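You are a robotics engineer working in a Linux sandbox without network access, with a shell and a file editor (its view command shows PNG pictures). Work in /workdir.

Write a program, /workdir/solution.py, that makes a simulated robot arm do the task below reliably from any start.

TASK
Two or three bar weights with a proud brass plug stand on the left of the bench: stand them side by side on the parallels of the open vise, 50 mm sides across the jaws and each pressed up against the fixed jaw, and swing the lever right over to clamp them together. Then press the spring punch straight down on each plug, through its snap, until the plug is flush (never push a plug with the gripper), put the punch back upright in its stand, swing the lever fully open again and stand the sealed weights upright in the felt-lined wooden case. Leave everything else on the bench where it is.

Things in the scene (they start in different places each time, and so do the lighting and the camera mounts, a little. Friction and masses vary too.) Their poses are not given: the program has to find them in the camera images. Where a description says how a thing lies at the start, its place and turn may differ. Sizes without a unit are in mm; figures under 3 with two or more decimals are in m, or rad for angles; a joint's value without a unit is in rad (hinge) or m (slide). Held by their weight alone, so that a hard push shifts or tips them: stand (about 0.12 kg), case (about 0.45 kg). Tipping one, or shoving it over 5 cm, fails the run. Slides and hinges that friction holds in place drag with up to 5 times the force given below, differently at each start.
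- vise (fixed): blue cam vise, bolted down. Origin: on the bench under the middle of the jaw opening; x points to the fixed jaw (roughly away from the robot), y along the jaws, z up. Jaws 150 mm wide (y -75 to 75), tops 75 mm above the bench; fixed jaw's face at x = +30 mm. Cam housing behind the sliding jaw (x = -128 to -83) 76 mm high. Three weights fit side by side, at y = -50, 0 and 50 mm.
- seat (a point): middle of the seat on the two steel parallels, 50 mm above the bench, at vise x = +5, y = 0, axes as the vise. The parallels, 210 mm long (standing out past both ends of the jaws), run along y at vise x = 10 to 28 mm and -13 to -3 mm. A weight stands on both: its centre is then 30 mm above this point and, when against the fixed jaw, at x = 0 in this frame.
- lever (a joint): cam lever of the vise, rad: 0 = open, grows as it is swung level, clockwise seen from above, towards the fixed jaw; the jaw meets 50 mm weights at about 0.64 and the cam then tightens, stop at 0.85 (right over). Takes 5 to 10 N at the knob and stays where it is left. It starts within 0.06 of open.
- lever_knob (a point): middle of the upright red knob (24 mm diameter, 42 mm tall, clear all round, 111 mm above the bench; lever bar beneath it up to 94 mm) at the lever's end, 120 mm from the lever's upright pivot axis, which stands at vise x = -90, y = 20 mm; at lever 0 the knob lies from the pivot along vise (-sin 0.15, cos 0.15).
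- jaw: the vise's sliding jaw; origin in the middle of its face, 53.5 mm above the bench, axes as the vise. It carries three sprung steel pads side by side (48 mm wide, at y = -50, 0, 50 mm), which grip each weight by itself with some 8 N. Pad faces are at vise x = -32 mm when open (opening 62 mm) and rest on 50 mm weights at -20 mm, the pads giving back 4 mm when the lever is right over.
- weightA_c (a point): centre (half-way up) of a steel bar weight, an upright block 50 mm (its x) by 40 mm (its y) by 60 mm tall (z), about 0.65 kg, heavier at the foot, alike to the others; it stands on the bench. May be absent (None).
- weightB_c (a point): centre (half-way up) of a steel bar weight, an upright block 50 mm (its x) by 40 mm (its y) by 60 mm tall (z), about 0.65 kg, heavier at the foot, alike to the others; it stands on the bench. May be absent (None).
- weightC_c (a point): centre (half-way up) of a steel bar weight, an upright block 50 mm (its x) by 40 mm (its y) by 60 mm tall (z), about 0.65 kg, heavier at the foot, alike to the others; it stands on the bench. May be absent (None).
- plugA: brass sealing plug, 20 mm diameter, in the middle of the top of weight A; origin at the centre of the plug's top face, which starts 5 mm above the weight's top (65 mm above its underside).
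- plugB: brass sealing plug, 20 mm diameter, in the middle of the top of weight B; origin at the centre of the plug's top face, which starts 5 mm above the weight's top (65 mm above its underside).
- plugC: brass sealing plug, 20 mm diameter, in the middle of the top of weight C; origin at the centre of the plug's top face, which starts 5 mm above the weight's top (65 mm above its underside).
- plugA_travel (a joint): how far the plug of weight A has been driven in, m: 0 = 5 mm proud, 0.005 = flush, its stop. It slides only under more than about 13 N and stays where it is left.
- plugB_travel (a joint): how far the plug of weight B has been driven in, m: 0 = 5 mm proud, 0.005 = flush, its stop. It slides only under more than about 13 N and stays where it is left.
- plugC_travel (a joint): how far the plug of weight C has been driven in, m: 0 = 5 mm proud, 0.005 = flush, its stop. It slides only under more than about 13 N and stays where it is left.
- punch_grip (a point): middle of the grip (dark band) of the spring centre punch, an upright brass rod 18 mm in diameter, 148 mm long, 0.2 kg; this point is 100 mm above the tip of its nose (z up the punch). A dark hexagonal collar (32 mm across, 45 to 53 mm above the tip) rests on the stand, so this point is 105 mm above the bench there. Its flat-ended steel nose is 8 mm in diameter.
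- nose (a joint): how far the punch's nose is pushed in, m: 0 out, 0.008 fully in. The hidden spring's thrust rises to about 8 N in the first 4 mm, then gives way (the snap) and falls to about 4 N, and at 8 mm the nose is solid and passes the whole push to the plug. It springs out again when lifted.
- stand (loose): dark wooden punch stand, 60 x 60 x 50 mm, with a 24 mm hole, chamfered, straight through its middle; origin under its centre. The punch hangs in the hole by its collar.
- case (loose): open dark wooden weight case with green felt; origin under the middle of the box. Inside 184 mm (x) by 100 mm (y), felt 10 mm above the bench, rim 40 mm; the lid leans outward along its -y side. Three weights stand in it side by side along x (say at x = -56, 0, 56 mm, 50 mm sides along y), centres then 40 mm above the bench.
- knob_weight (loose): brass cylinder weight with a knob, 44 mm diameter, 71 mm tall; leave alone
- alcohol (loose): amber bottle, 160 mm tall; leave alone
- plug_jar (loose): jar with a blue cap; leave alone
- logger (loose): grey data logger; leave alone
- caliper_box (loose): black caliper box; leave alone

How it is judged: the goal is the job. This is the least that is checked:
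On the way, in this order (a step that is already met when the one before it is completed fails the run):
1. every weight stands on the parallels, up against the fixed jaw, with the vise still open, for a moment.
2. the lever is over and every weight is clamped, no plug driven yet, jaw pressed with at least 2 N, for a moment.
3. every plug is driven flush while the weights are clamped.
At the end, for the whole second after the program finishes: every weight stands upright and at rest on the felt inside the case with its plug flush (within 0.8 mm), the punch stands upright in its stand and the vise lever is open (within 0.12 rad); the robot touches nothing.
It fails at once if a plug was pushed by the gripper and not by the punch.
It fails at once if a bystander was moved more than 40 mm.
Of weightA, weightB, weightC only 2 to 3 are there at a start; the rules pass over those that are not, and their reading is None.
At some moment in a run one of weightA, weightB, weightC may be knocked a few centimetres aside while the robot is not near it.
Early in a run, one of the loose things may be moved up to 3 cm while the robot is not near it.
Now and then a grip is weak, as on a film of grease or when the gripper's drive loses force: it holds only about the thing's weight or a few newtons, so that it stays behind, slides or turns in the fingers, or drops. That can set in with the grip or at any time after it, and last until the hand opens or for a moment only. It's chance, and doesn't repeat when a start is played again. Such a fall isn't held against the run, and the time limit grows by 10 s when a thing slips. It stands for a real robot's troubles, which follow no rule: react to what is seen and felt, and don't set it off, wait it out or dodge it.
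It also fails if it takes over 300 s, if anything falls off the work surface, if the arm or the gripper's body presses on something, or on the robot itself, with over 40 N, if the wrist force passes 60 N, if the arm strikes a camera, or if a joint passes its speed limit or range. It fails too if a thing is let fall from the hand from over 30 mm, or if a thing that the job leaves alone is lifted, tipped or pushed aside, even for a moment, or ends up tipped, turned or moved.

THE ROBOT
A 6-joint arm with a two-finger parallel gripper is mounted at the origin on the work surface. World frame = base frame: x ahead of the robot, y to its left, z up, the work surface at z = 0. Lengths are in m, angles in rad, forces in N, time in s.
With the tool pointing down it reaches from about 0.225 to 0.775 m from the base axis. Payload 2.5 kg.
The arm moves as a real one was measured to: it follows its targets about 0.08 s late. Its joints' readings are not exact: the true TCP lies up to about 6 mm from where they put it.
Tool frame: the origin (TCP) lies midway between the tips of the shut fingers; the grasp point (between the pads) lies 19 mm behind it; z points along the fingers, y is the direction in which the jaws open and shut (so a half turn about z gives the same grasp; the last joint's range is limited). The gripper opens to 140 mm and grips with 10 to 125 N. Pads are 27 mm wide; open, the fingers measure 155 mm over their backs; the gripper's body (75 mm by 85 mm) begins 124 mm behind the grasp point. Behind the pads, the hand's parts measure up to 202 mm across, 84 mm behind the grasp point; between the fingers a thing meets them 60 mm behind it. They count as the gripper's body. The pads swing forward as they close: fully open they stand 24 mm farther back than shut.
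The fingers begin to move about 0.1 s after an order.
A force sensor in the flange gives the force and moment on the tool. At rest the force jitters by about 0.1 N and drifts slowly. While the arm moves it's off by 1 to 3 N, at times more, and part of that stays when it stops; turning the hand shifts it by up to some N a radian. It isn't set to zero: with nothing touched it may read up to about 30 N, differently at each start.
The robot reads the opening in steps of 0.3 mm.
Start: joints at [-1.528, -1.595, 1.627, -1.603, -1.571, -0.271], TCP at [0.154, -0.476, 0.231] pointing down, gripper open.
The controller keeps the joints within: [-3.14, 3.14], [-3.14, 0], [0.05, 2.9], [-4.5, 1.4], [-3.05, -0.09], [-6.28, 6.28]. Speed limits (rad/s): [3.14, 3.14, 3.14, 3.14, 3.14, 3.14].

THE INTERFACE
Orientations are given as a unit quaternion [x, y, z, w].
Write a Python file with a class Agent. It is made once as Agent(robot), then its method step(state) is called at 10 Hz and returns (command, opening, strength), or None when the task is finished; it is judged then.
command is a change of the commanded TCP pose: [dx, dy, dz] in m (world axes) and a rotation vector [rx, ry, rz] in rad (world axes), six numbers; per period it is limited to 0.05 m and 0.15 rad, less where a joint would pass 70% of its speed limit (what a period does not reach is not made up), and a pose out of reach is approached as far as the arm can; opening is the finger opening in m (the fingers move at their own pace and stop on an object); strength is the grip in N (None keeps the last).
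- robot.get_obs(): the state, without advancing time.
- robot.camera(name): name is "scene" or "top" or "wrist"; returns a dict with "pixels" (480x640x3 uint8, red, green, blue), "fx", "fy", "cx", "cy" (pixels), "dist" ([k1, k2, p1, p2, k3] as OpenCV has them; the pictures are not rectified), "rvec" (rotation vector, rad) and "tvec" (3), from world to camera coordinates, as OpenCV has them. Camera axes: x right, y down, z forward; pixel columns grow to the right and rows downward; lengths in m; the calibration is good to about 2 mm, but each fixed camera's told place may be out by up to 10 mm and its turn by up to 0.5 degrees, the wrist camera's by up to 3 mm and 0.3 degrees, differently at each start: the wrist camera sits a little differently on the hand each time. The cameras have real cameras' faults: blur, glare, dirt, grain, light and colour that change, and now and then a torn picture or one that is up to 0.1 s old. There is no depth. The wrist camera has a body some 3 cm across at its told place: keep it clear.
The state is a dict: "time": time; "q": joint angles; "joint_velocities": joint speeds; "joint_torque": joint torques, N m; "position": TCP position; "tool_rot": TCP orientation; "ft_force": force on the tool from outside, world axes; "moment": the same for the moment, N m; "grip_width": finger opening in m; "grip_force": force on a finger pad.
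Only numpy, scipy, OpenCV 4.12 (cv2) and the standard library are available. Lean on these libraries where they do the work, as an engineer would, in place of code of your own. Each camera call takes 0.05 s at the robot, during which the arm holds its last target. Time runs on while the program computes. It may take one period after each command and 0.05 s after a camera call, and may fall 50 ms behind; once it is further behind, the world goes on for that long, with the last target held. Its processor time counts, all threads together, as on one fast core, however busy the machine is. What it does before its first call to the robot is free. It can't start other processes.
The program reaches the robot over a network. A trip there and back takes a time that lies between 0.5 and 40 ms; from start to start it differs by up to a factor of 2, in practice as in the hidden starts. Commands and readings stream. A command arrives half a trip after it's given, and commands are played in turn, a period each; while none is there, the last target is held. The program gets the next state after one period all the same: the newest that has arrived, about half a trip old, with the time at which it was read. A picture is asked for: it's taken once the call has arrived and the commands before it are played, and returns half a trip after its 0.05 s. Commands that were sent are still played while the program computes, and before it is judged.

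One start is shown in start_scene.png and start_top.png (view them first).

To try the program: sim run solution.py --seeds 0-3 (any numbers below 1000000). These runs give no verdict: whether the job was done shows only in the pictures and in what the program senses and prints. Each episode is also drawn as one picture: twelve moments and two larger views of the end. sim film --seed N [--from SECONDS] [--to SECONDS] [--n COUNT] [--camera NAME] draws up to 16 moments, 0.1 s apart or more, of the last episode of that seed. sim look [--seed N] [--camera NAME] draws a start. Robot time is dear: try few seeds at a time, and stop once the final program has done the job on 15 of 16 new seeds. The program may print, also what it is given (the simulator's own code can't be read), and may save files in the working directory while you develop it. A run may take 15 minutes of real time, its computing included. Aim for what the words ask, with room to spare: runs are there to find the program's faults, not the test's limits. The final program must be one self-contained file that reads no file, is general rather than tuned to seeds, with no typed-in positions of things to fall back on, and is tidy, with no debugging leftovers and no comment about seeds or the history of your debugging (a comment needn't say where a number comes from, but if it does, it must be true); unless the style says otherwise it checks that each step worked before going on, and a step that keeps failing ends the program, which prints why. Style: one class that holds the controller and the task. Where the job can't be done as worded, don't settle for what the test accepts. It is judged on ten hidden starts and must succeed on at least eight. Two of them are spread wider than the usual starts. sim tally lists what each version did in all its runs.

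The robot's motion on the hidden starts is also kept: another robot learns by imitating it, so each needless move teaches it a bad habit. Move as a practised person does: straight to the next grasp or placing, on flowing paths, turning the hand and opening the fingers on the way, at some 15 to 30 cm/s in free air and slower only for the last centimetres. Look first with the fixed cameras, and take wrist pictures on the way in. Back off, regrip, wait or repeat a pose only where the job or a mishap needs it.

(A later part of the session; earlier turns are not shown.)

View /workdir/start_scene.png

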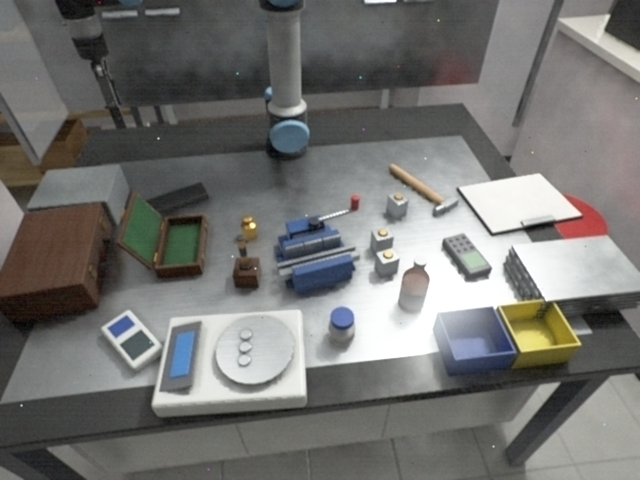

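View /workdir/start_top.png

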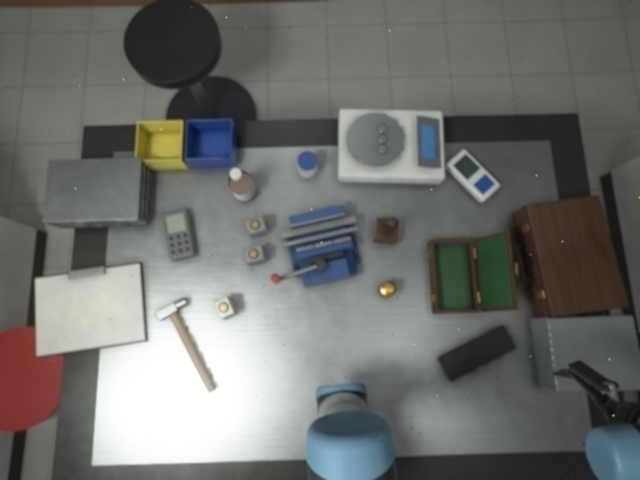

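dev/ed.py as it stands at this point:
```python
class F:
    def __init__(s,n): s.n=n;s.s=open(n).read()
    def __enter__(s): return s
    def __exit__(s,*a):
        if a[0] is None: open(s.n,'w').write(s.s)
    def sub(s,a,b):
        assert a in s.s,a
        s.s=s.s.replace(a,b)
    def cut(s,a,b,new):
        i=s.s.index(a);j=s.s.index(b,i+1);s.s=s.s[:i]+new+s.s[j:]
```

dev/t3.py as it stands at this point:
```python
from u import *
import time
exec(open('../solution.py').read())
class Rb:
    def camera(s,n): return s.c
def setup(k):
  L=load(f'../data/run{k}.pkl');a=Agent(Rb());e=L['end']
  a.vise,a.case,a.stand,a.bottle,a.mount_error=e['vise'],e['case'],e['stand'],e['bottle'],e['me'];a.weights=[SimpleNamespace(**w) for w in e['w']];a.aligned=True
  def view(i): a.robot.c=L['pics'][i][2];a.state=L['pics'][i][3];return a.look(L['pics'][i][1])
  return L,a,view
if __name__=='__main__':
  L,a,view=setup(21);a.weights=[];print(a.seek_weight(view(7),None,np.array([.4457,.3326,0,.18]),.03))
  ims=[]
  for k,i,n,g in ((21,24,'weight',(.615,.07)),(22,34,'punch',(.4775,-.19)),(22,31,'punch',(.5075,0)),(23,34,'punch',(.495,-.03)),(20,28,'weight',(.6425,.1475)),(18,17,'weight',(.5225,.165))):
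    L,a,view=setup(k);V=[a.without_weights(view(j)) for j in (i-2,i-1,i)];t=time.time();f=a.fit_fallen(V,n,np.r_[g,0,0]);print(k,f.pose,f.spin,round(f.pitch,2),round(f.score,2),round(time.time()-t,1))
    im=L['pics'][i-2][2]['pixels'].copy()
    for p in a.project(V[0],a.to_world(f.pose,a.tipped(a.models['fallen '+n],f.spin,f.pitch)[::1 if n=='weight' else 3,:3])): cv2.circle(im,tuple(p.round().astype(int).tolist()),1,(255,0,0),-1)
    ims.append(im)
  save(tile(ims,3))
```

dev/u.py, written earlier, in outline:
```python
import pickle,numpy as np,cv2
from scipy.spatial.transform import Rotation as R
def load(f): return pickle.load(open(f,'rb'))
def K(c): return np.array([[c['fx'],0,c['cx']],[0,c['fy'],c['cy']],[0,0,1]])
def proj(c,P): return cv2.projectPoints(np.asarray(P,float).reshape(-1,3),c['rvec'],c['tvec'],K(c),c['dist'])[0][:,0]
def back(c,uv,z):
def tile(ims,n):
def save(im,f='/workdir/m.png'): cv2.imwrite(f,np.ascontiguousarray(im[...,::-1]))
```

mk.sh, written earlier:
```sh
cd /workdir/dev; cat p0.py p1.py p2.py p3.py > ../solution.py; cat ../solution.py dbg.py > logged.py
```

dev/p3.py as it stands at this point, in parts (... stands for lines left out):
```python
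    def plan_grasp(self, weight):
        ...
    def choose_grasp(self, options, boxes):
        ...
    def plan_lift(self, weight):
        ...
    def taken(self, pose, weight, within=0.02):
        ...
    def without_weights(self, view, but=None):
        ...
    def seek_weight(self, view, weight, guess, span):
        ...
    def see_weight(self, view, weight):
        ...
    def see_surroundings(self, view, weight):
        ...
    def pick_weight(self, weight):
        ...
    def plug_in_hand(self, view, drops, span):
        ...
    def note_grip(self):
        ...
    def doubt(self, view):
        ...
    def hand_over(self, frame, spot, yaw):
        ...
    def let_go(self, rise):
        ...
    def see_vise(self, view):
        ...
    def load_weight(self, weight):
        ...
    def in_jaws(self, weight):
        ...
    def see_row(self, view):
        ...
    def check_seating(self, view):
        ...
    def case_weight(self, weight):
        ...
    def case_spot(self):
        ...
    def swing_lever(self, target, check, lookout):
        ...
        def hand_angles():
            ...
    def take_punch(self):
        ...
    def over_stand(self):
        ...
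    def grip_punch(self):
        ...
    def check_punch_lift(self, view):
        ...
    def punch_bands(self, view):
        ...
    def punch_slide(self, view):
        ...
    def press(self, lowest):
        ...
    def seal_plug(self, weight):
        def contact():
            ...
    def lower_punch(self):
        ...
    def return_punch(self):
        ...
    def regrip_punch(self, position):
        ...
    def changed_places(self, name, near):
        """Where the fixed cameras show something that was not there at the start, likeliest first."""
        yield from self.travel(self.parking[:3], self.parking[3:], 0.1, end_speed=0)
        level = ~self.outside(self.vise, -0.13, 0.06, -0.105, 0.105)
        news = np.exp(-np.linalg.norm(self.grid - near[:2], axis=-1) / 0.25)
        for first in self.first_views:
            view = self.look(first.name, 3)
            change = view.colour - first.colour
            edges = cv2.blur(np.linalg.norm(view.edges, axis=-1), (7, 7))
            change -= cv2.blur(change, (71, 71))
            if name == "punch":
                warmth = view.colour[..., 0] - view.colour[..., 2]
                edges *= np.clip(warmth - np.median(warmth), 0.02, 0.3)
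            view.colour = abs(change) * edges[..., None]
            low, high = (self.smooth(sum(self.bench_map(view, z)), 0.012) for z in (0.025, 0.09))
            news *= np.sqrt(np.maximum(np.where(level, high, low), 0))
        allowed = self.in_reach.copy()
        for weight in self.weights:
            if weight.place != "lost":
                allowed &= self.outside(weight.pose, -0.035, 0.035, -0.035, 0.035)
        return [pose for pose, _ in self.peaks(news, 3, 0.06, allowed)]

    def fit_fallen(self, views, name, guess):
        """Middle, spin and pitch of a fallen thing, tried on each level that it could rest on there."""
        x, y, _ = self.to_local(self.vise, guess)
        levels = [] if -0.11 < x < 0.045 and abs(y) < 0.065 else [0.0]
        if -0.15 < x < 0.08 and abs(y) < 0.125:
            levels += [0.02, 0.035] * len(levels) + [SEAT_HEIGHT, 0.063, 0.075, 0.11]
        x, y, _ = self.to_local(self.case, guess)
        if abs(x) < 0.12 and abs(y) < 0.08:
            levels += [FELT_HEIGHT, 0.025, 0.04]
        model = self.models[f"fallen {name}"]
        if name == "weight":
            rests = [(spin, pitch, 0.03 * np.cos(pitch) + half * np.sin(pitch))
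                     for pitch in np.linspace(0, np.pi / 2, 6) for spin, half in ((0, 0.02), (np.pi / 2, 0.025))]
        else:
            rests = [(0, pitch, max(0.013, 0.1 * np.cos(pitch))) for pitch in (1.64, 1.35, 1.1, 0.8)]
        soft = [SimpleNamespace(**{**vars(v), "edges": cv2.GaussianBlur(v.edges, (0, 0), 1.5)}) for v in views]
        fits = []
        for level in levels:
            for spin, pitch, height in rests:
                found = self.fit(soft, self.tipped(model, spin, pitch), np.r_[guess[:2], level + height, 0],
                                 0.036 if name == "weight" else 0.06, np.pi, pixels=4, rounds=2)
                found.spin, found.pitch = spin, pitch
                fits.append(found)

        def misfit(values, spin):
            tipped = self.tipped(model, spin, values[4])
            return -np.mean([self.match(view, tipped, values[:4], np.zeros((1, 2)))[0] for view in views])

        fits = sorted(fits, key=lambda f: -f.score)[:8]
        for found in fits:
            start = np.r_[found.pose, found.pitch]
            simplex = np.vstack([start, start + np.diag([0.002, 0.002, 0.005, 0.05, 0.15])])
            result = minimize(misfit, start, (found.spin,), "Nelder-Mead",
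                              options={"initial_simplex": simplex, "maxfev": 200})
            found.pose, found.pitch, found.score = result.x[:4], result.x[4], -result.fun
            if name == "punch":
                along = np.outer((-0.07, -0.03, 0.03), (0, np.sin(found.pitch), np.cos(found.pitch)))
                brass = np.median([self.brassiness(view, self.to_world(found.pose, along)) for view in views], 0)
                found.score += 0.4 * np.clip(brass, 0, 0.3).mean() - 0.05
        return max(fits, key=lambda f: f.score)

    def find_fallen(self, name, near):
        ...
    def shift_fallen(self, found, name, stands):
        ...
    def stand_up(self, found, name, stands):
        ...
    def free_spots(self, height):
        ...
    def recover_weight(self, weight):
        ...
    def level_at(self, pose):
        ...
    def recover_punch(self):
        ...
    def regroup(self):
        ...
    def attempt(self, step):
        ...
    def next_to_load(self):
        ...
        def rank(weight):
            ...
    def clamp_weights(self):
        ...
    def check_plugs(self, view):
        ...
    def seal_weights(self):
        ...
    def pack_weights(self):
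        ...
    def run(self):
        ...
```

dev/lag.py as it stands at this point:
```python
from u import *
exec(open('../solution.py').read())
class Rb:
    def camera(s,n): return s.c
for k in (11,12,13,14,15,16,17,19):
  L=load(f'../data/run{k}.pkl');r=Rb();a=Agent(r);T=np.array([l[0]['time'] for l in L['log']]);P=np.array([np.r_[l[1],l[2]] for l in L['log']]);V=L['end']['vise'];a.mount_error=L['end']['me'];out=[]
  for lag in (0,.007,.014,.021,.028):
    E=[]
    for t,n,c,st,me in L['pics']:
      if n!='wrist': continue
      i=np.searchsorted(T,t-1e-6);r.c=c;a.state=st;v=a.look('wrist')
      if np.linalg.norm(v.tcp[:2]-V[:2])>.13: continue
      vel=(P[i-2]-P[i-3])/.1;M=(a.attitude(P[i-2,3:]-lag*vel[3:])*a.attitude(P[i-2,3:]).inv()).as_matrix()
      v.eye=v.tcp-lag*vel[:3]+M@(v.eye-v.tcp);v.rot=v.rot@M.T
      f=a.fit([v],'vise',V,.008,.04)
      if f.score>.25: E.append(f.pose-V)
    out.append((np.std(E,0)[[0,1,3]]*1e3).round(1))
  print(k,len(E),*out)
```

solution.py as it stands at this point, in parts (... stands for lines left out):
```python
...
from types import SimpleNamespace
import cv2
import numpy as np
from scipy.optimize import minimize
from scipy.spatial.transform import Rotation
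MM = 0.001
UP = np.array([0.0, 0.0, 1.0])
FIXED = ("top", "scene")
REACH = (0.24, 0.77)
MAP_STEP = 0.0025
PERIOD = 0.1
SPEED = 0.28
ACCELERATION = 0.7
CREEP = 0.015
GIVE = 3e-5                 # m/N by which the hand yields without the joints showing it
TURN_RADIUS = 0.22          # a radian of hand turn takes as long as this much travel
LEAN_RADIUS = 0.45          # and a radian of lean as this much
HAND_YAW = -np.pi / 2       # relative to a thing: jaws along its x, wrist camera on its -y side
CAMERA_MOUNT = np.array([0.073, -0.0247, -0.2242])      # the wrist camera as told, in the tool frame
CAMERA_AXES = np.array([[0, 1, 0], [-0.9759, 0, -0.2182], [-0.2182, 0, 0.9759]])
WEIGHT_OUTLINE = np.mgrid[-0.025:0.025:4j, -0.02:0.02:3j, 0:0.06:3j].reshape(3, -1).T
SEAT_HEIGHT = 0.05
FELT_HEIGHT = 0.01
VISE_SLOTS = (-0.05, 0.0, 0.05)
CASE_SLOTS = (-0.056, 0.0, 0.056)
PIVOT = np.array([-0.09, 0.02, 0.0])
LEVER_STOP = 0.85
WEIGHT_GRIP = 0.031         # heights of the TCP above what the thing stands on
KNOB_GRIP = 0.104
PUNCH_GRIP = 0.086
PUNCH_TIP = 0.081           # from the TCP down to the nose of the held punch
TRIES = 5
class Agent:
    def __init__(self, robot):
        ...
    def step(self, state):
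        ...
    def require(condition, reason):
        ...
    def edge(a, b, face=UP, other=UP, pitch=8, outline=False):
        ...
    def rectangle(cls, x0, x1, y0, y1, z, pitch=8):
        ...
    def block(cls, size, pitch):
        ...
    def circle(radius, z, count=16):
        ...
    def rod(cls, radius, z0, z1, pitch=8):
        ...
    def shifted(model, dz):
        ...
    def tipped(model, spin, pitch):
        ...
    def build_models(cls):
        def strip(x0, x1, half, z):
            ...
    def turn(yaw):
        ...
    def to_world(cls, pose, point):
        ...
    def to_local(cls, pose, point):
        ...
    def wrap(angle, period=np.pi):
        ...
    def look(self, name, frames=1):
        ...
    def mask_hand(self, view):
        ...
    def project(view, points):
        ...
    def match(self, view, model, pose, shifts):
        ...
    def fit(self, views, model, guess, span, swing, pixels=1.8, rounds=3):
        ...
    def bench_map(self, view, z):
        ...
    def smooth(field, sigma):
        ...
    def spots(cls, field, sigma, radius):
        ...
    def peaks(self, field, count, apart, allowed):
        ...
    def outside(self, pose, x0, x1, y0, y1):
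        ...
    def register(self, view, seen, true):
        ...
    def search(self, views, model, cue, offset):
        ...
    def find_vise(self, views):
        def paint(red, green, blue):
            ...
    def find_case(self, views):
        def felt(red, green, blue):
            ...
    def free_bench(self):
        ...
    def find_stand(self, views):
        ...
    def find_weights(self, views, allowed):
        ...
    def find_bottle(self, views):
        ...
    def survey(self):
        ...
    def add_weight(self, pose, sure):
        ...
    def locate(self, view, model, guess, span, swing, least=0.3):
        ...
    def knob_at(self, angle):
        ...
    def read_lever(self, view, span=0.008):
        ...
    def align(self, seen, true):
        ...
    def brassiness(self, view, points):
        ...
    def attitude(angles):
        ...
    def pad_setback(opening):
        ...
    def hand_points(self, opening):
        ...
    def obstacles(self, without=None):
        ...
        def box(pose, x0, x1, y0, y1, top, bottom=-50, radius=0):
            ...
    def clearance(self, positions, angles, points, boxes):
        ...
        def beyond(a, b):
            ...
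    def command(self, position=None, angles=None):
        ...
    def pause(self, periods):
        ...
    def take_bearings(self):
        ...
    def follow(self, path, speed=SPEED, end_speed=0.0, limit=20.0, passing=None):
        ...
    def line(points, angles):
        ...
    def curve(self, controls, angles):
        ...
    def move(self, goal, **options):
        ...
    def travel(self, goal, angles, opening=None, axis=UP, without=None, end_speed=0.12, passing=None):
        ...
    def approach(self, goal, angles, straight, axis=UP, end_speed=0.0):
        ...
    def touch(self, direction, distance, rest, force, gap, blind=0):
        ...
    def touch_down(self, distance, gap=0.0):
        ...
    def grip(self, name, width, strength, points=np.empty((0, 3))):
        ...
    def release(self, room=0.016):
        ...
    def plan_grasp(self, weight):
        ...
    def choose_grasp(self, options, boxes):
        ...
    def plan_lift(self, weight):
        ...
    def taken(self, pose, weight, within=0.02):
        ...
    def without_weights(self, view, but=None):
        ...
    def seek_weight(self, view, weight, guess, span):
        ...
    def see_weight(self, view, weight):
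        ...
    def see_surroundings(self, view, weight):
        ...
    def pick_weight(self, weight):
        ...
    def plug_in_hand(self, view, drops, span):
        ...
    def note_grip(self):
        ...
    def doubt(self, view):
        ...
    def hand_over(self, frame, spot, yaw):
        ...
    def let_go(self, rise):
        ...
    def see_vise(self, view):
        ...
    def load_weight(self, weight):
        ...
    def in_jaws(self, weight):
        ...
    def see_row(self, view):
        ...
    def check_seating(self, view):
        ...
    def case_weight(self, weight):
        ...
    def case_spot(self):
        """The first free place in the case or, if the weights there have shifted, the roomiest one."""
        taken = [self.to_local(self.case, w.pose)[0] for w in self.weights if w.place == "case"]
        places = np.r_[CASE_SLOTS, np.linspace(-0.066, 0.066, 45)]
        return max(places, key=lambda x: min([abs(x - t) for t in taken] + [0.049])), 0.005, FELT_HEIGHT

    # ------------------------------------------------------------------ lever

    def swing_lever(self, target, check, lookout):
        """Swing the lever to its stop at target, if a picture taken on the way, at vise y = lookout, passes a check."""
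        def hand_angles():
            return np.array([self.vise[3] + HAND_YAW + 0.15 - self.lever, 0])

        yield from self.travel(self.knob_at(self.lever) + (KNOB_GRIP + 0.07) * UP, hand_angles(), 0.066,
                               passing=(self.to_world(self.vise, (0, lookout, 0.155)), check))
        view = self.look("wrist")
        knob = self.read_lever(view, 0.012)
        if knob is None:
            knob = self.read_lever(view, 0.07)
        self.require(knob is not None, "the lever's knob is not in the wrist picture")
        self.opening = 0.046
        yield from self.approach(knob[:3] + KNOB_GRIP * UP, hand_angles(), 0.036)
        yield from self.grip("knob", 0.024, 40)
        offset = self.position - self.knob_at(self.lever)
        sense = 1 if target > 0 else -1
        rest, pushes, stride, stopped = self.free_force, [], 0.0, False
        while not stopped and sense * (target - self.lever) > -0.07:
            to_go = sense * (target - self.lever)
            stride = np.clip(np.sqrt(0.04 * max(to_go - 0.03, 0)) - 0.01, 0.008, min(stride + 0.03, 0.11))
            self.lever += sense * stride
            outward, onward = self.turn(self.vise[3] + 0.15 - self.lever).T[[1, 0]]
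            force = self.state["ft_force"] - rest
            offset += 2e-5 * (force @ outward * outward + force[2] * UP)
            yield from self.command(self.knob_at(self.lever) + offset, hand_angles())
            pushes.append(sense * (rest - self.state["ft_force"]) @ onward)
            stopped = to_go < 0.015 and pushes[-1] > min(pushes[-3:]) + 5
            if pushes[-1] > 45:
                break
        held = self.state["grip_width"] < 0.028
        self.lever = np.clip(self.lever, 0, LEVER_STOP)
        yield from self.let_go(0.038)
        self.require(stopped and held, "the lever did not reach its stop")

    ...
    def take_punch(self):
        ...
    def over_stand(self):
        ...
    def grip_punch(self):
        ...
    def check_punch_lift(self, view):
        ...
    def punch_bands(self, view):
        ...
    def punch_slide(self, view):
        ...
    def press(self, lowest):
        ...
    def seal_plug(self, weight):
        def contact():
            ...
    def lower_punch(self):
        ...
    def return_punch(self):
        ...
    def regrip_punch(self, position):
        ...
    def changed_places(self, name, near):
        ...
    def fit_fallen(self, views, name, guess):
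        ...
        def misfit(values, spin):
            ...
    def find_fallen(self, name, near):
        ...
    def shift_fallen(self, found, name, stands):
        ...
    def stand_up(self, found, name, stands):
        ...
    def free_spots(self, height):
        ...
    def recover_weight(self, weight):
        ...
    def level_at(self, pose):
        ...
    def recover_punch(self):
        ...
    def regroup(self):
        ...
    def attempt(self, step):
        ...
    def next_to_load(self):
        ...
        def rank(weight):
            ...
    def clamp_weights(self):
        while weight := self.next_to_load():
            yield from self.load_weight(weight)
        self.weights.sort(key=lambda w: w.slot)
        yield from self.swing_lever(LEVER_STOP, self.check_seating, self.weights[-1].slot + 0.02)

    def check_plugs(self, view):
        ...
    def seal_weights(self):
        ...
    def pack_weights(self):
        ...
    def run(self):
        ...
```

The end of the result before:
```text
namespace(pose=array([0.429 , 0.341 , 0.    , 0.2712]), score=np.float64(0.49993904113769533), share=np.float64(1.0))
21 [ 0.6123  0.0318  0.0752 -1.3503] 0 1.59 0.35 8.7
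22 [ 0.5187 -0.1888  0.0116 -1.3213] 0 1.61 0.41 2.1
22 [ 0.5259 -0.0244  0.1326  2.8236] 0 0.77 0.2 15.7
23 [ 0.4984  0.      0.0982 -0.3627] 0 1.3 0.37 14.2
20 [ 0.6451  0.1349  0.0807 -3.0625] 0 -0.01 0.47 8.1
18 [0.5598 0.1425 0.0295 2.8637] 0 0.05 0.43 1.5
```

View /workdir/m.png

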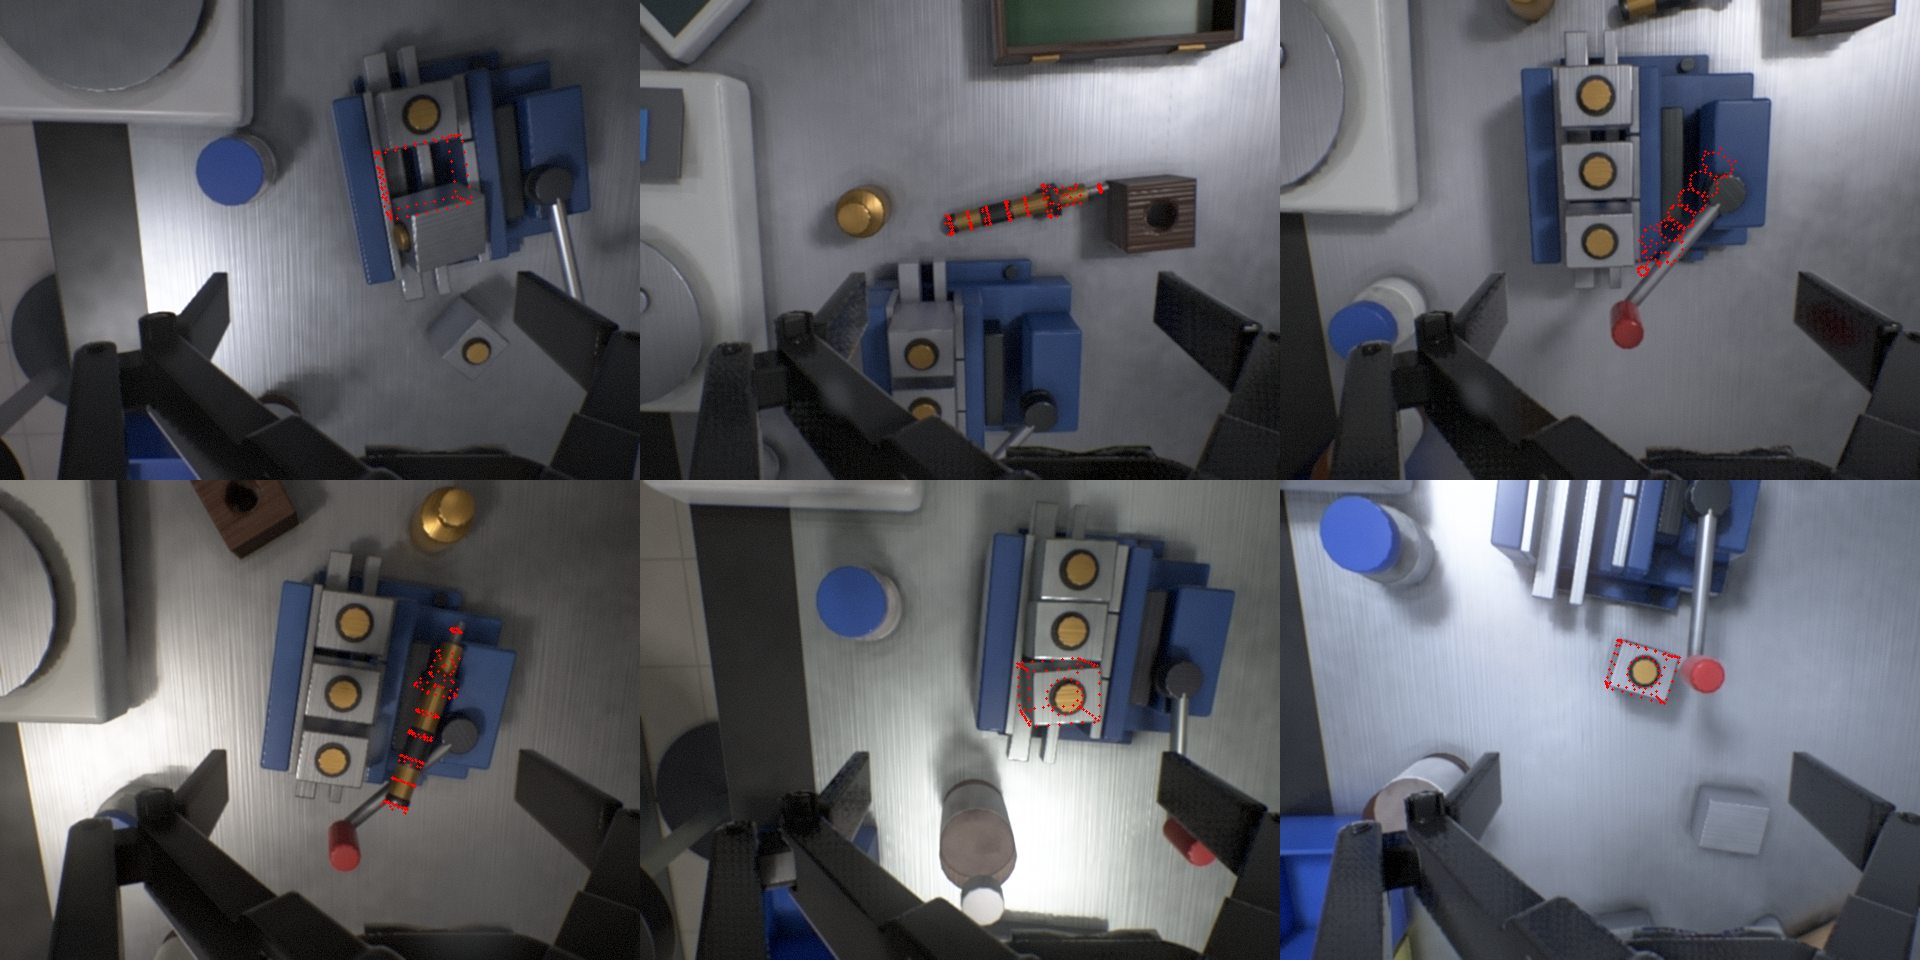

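```bash
cd /workdir/dev; python3 - <<'E'
from ed import F
with F('p3.py') as f:
    f.cut('''            if name == "punch":
                along''',"        return max(fits","            found.score += self.likeness(views, name, found)\n")
    f.sub('''                found.spin, found.pitch = spin, pitch
''','''                found.spin, found.pitch = spin, pitch
                found.score += self.likeness(views, name, found)
''')
    f.sub("    def fit_fallen",'''    def likeness(self, views, name, found):
        """What colour adds to an edge score: the punch is brass, and a weight is an even grey."""
        if name == "punch":
            along = np.outer((-0.07, -0.03, 0.03), (0, np.sin(found.pitch), np.cos(found.pitch)))
            brass = np.median([self.brassiness(view, self.to_world(found.pose, along)) for view in views], 0)
            return 0.4 * np.clip(brass, 0, 0.3).mean() - 0.05
        if any(w.place != "lost" and np.linalg.norm(w.pose[:3] + 0.03 * UP - found.pose[:3]) < 0.03
               for w in self.weights):
            return -1.0
        lying = Rotation.from_euler("zxz", (found.spin, -found.pitch, found.pose[3]))
        inside = found.pose[:3] + 0.8 * lying.apply(WEIGHT_OUTLINE - 0.03 * UP)
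        tints = np.array([self.brassiness(view, inside) for view in views])
        return -1.0 * np.clip(np.percentile(tints, 70) - tints - 0.08, 0, 0.3).mean()

    def fit_fallen''')
    f.sub('0.036 if name == "weight"','0.03 if name == "weight"')
    f.sub("-1.0 * np.clip","-np.clip")
E
sh mk.sh; OPENBLAS_NUM_THREADS=1 python3 t3.py | sed -n '2p;6,7p'; cd ..; time sim run dev/logged.py --seeds 22-29
```

```text
21 [ 0.6004  0.0758  0.0774 -1.3549] 1.5707963267948966 1.31 0.33 6.7
20 [ 0.6451  0.1349  0.0807 -3.0625] 0 -0.01 0.47 6.1
18 [ 0.5537  0.1444  0.038  -1.8514] 1.5707963267948966 0.2 0.32 1.2
seed 22: ran (74.64 s, 0.71 s of it while the program computed)
  peaks (forces smoothed over 0.04 s; joint_speed as a share of its limit): {'wrist_N': 22.4, 'joint_speed': 0.65}
  printed:
    run file 25
    6.1 s: the weight slipped out of the fingers
    Done: 3 weights sealed and in the case.
seed 23: ran (72.43 s, 0.7 s of it while the program computed)
  peaks (forces smoothed over 0.04 s; joint_speed as a share of its limit): {'wrist_N': 24.43, 'joint_speed': 0.41}
  printed:
    run file 24
    Done: 3 weights sealed and in the case.
seed 24: ran (53.7 s, 0.56 s of it while the program computed)
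  peaks (forces smoothed over 0.04 s; joint_speed as a share of its limit): {'wrist_N': 28.37, 'joint_speed': 0.53}
  printed:
    run file 26
    Done: 2 weights sealed and in the case.
seed 25: ran (56.43 s, 0.51 s of it while the program computed)
  peaks (forces smoothed over 0.04 s; joint_speed as a share of its limit): {'wrist_N': 24.16, 'joint_speed': 0.38}
  printed:
    run file 27
    Done: 2 weights sealed and in the case.
seed 26: ran (56.46 s, 0.49 s of it while the program computed)
  peaks (forces smoothed over 0.04 s; joint_speed as a share of its limit): {'wrist_N': 26.37, 'joint_speed': 0.5}
  printed:
    run file 28
    5.8 s: the weight slipped out of the fingers
    Done: 2 weights sealed and in the case.
seed 27: ran (54.11 s, 0.51 s of it while the program computed)
  peaks (forces smoothed over 0.04 s; joint_speed as a share of its limit): {'wrist_N': 23.78, 'joint_speed': 0.36}
  printed:
    run file 29
    Done: 2 weights sealed and in the case.
seed 28: ran (72.31 s, 0.7 s of it while the program computed)
  peaks (forces smoothed over 0.04 s; joint_speed as a share of its limit): {'wrist_N': 27.03, 'joint_speed': 0.48}
  printed:
    run file 30
    Done: 3 weights sealed and in the case.
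seed 29: ran (73.45 s, 0.81 s of it while the program computed)
  peaks (forces smoothed over 0.04 s; joint_speed as a share of its limit): {'wrist_N': 25.0, 'joint_speed': 0.45}
  printed:
    run file 31
    65.5 s: the weight slipped out of the fingers
    Done: 3 weights sealed and in the case.
seed 22 drawn, picture: /workdir/pics/film_75_22.png
seed 23 drawn, picture: /workdir/pics/film_75_23.png
seed 24 drawn, picture: /workdir/pics/film_75_24.png
seed 25 drawn, picture: /workdir/pics/film_75_25.png
seed 26 drawn, picture: /workdir/pics/film_75_26.png
seed 27 drawn, picture: /workdir/pics/film_75_27.png
seed 28 drawn, picture: /workdir/pics/film_75_28.png
seed 29 drawn, picture: /workdir/pics/film_75_29.png
8 run

real	3m24.666s
user	0m0.023s
sys	0m0.008s
```

```bash
cd /workdir/dev; cat > audit.py <<'E'
from u import *
import sys,itertools
ims=[]
for k in range(int(sys.argv[1]),int(sys.argv[2])+1):
    L=load(f'../data/run{k}.pkl');G=L['log'];V=L['end']['vise'];M=R.from_euler('z',-V[3]);seat=[];press=[];lev=[]
    for n,g in itertools.groupby(range(len(G)),lambda i:G[i][4].replace('/command','')):
        g=list(g);S=[G[i][0] for i in range(g[0],min(g[-1]+3,len(G)))]
        if n.endswith('load_weight/let_go/release'): seat.append(round(float(M.apply(S[0]['position']-V[:3])[0])*1e3,1))
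        if n.endswith('press'):
            z=np.array([s['position'][2] for s in S])*1e3;f=np.array([s['ft_force'][2] for s in S]);f-=f[0];press.append(f"{z[(f>11.5).argmax()]-z.min():.1f}/{np.median(f[f>11.5]):.0f}/{f.max():.0f}")
        if n.endswith('swing_lever'): d=np.linalg.norm(S[0]['position']-S[-2]['position']);lev.append(round(2*float(np.arcsin(d/.24)),3))
    j=max(G,key=lambda l:abs(l[0]['joint_velocities']).max())
    print(k,'seat x',*seat,'| press',*press,'| lever',*lev,'| jv',round(j[0]['time'],1),abs(j[0]['joint_velocities']).argmax(),abs(j[0]['joint_velocities']).max().round(2),'| slow',*[f"{l[0]['time']:.0f}:{l[5]:.2f}" for l in G[1:] if l[5]>.2])
    if L['final']:
        c=L['final'][0];P=proj(c,np.r_[(L['end']['stand'][:2]+V[:2])/2,.05])[0];ims+=[cv2.resize(cv2.getRectSubPix(c['pixels'],(240,120),tuple(P)),(480,240)),cv2.resize(L['final'][2]['pixels'][:360,140:560],(280,240))]
save(tile(ims,4))
E
python3 audit.py 24 31; python3 -c "
from u import *
L=load('../data/run24.pkl');P=np.array([l[0]['position'] for l in L['log']]);T=np.array([l[0]['time'] for l in L['log']])
im=np.full((800,1500,3),255,'u1');q=np.c_[(P[:,1]+.5)*1600,430-P[:,2]*1600].astype('i4');cv2.polylines(im,[q],False,(0,0,200),1,cv2.LINE_AA)
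v=np.linalg.norm(np.diff(P,axis=0),axis=1)/np.diff(T);cv2.polylines(im,[np.c_[T[1:]*20,780-v*1000].astype('i4')],False,(200,0,0),1,cv2.LINE_AA)
for y in (780,630,480): cv2.line(im,(0,y),(1500,y),(150,150,150))
save(im,'/workdir/n.png')"
```

View /workdir/m.png

View /workdir/n.png

```text
24 seat x 2.6 3.0 3.7 | press 5.1/14/25 5.1/15/25 5.1/15/24 | lever 0.817 0.875 | jv 2.6 5 1.29 | slow 68:0.24
25 seat x 3.6 4.8 5.3 | press 10.1/17/26 5.1/15/23 5.2/14/22 | lever 0.819 0.858 | jv 23.4 3 2.01 | slow 71:0.21
26 seat x 2.3 3.9 | press 5.1/15/30 5.1/15/29 | lever 0.803 0.831 | jv 10.7 5 1.67 | slow
27 seat x 2.2 4.0 | press 5.2/14/25 5.2/14/24 | lever 0.845 0.86 | jv 15.7 5 1.2 | slow
28 seat x 3.8 5.2 | press 5.2/15/27 5.2/15/27 | lever 0.813 0.875 | jv 12.8 5 1.56 | slow 45:0.21
29 seat x 3.4 3.7 | press 5.1/16/26 5.1/15/24 | lever 0.784 0.847 | jv 34.5 5 1.12 | slow 50:0.21
30 seat x 5.8 5.7 5.5 | press 5.2/15/27 5.2/14/26 5.2/14/26 | lever 0.827 0.841 | jv 22.8 5 1.51 | slow 61:0.26 68:0.24
31 seat x 2.1 3.5 4.8 | press 5.1/14/25 5.1/15/26 5.1/15/25 | lever 0.852 0.868 | jv 2.3 5 1.42 | slow 53:0.22 70:0.25
```

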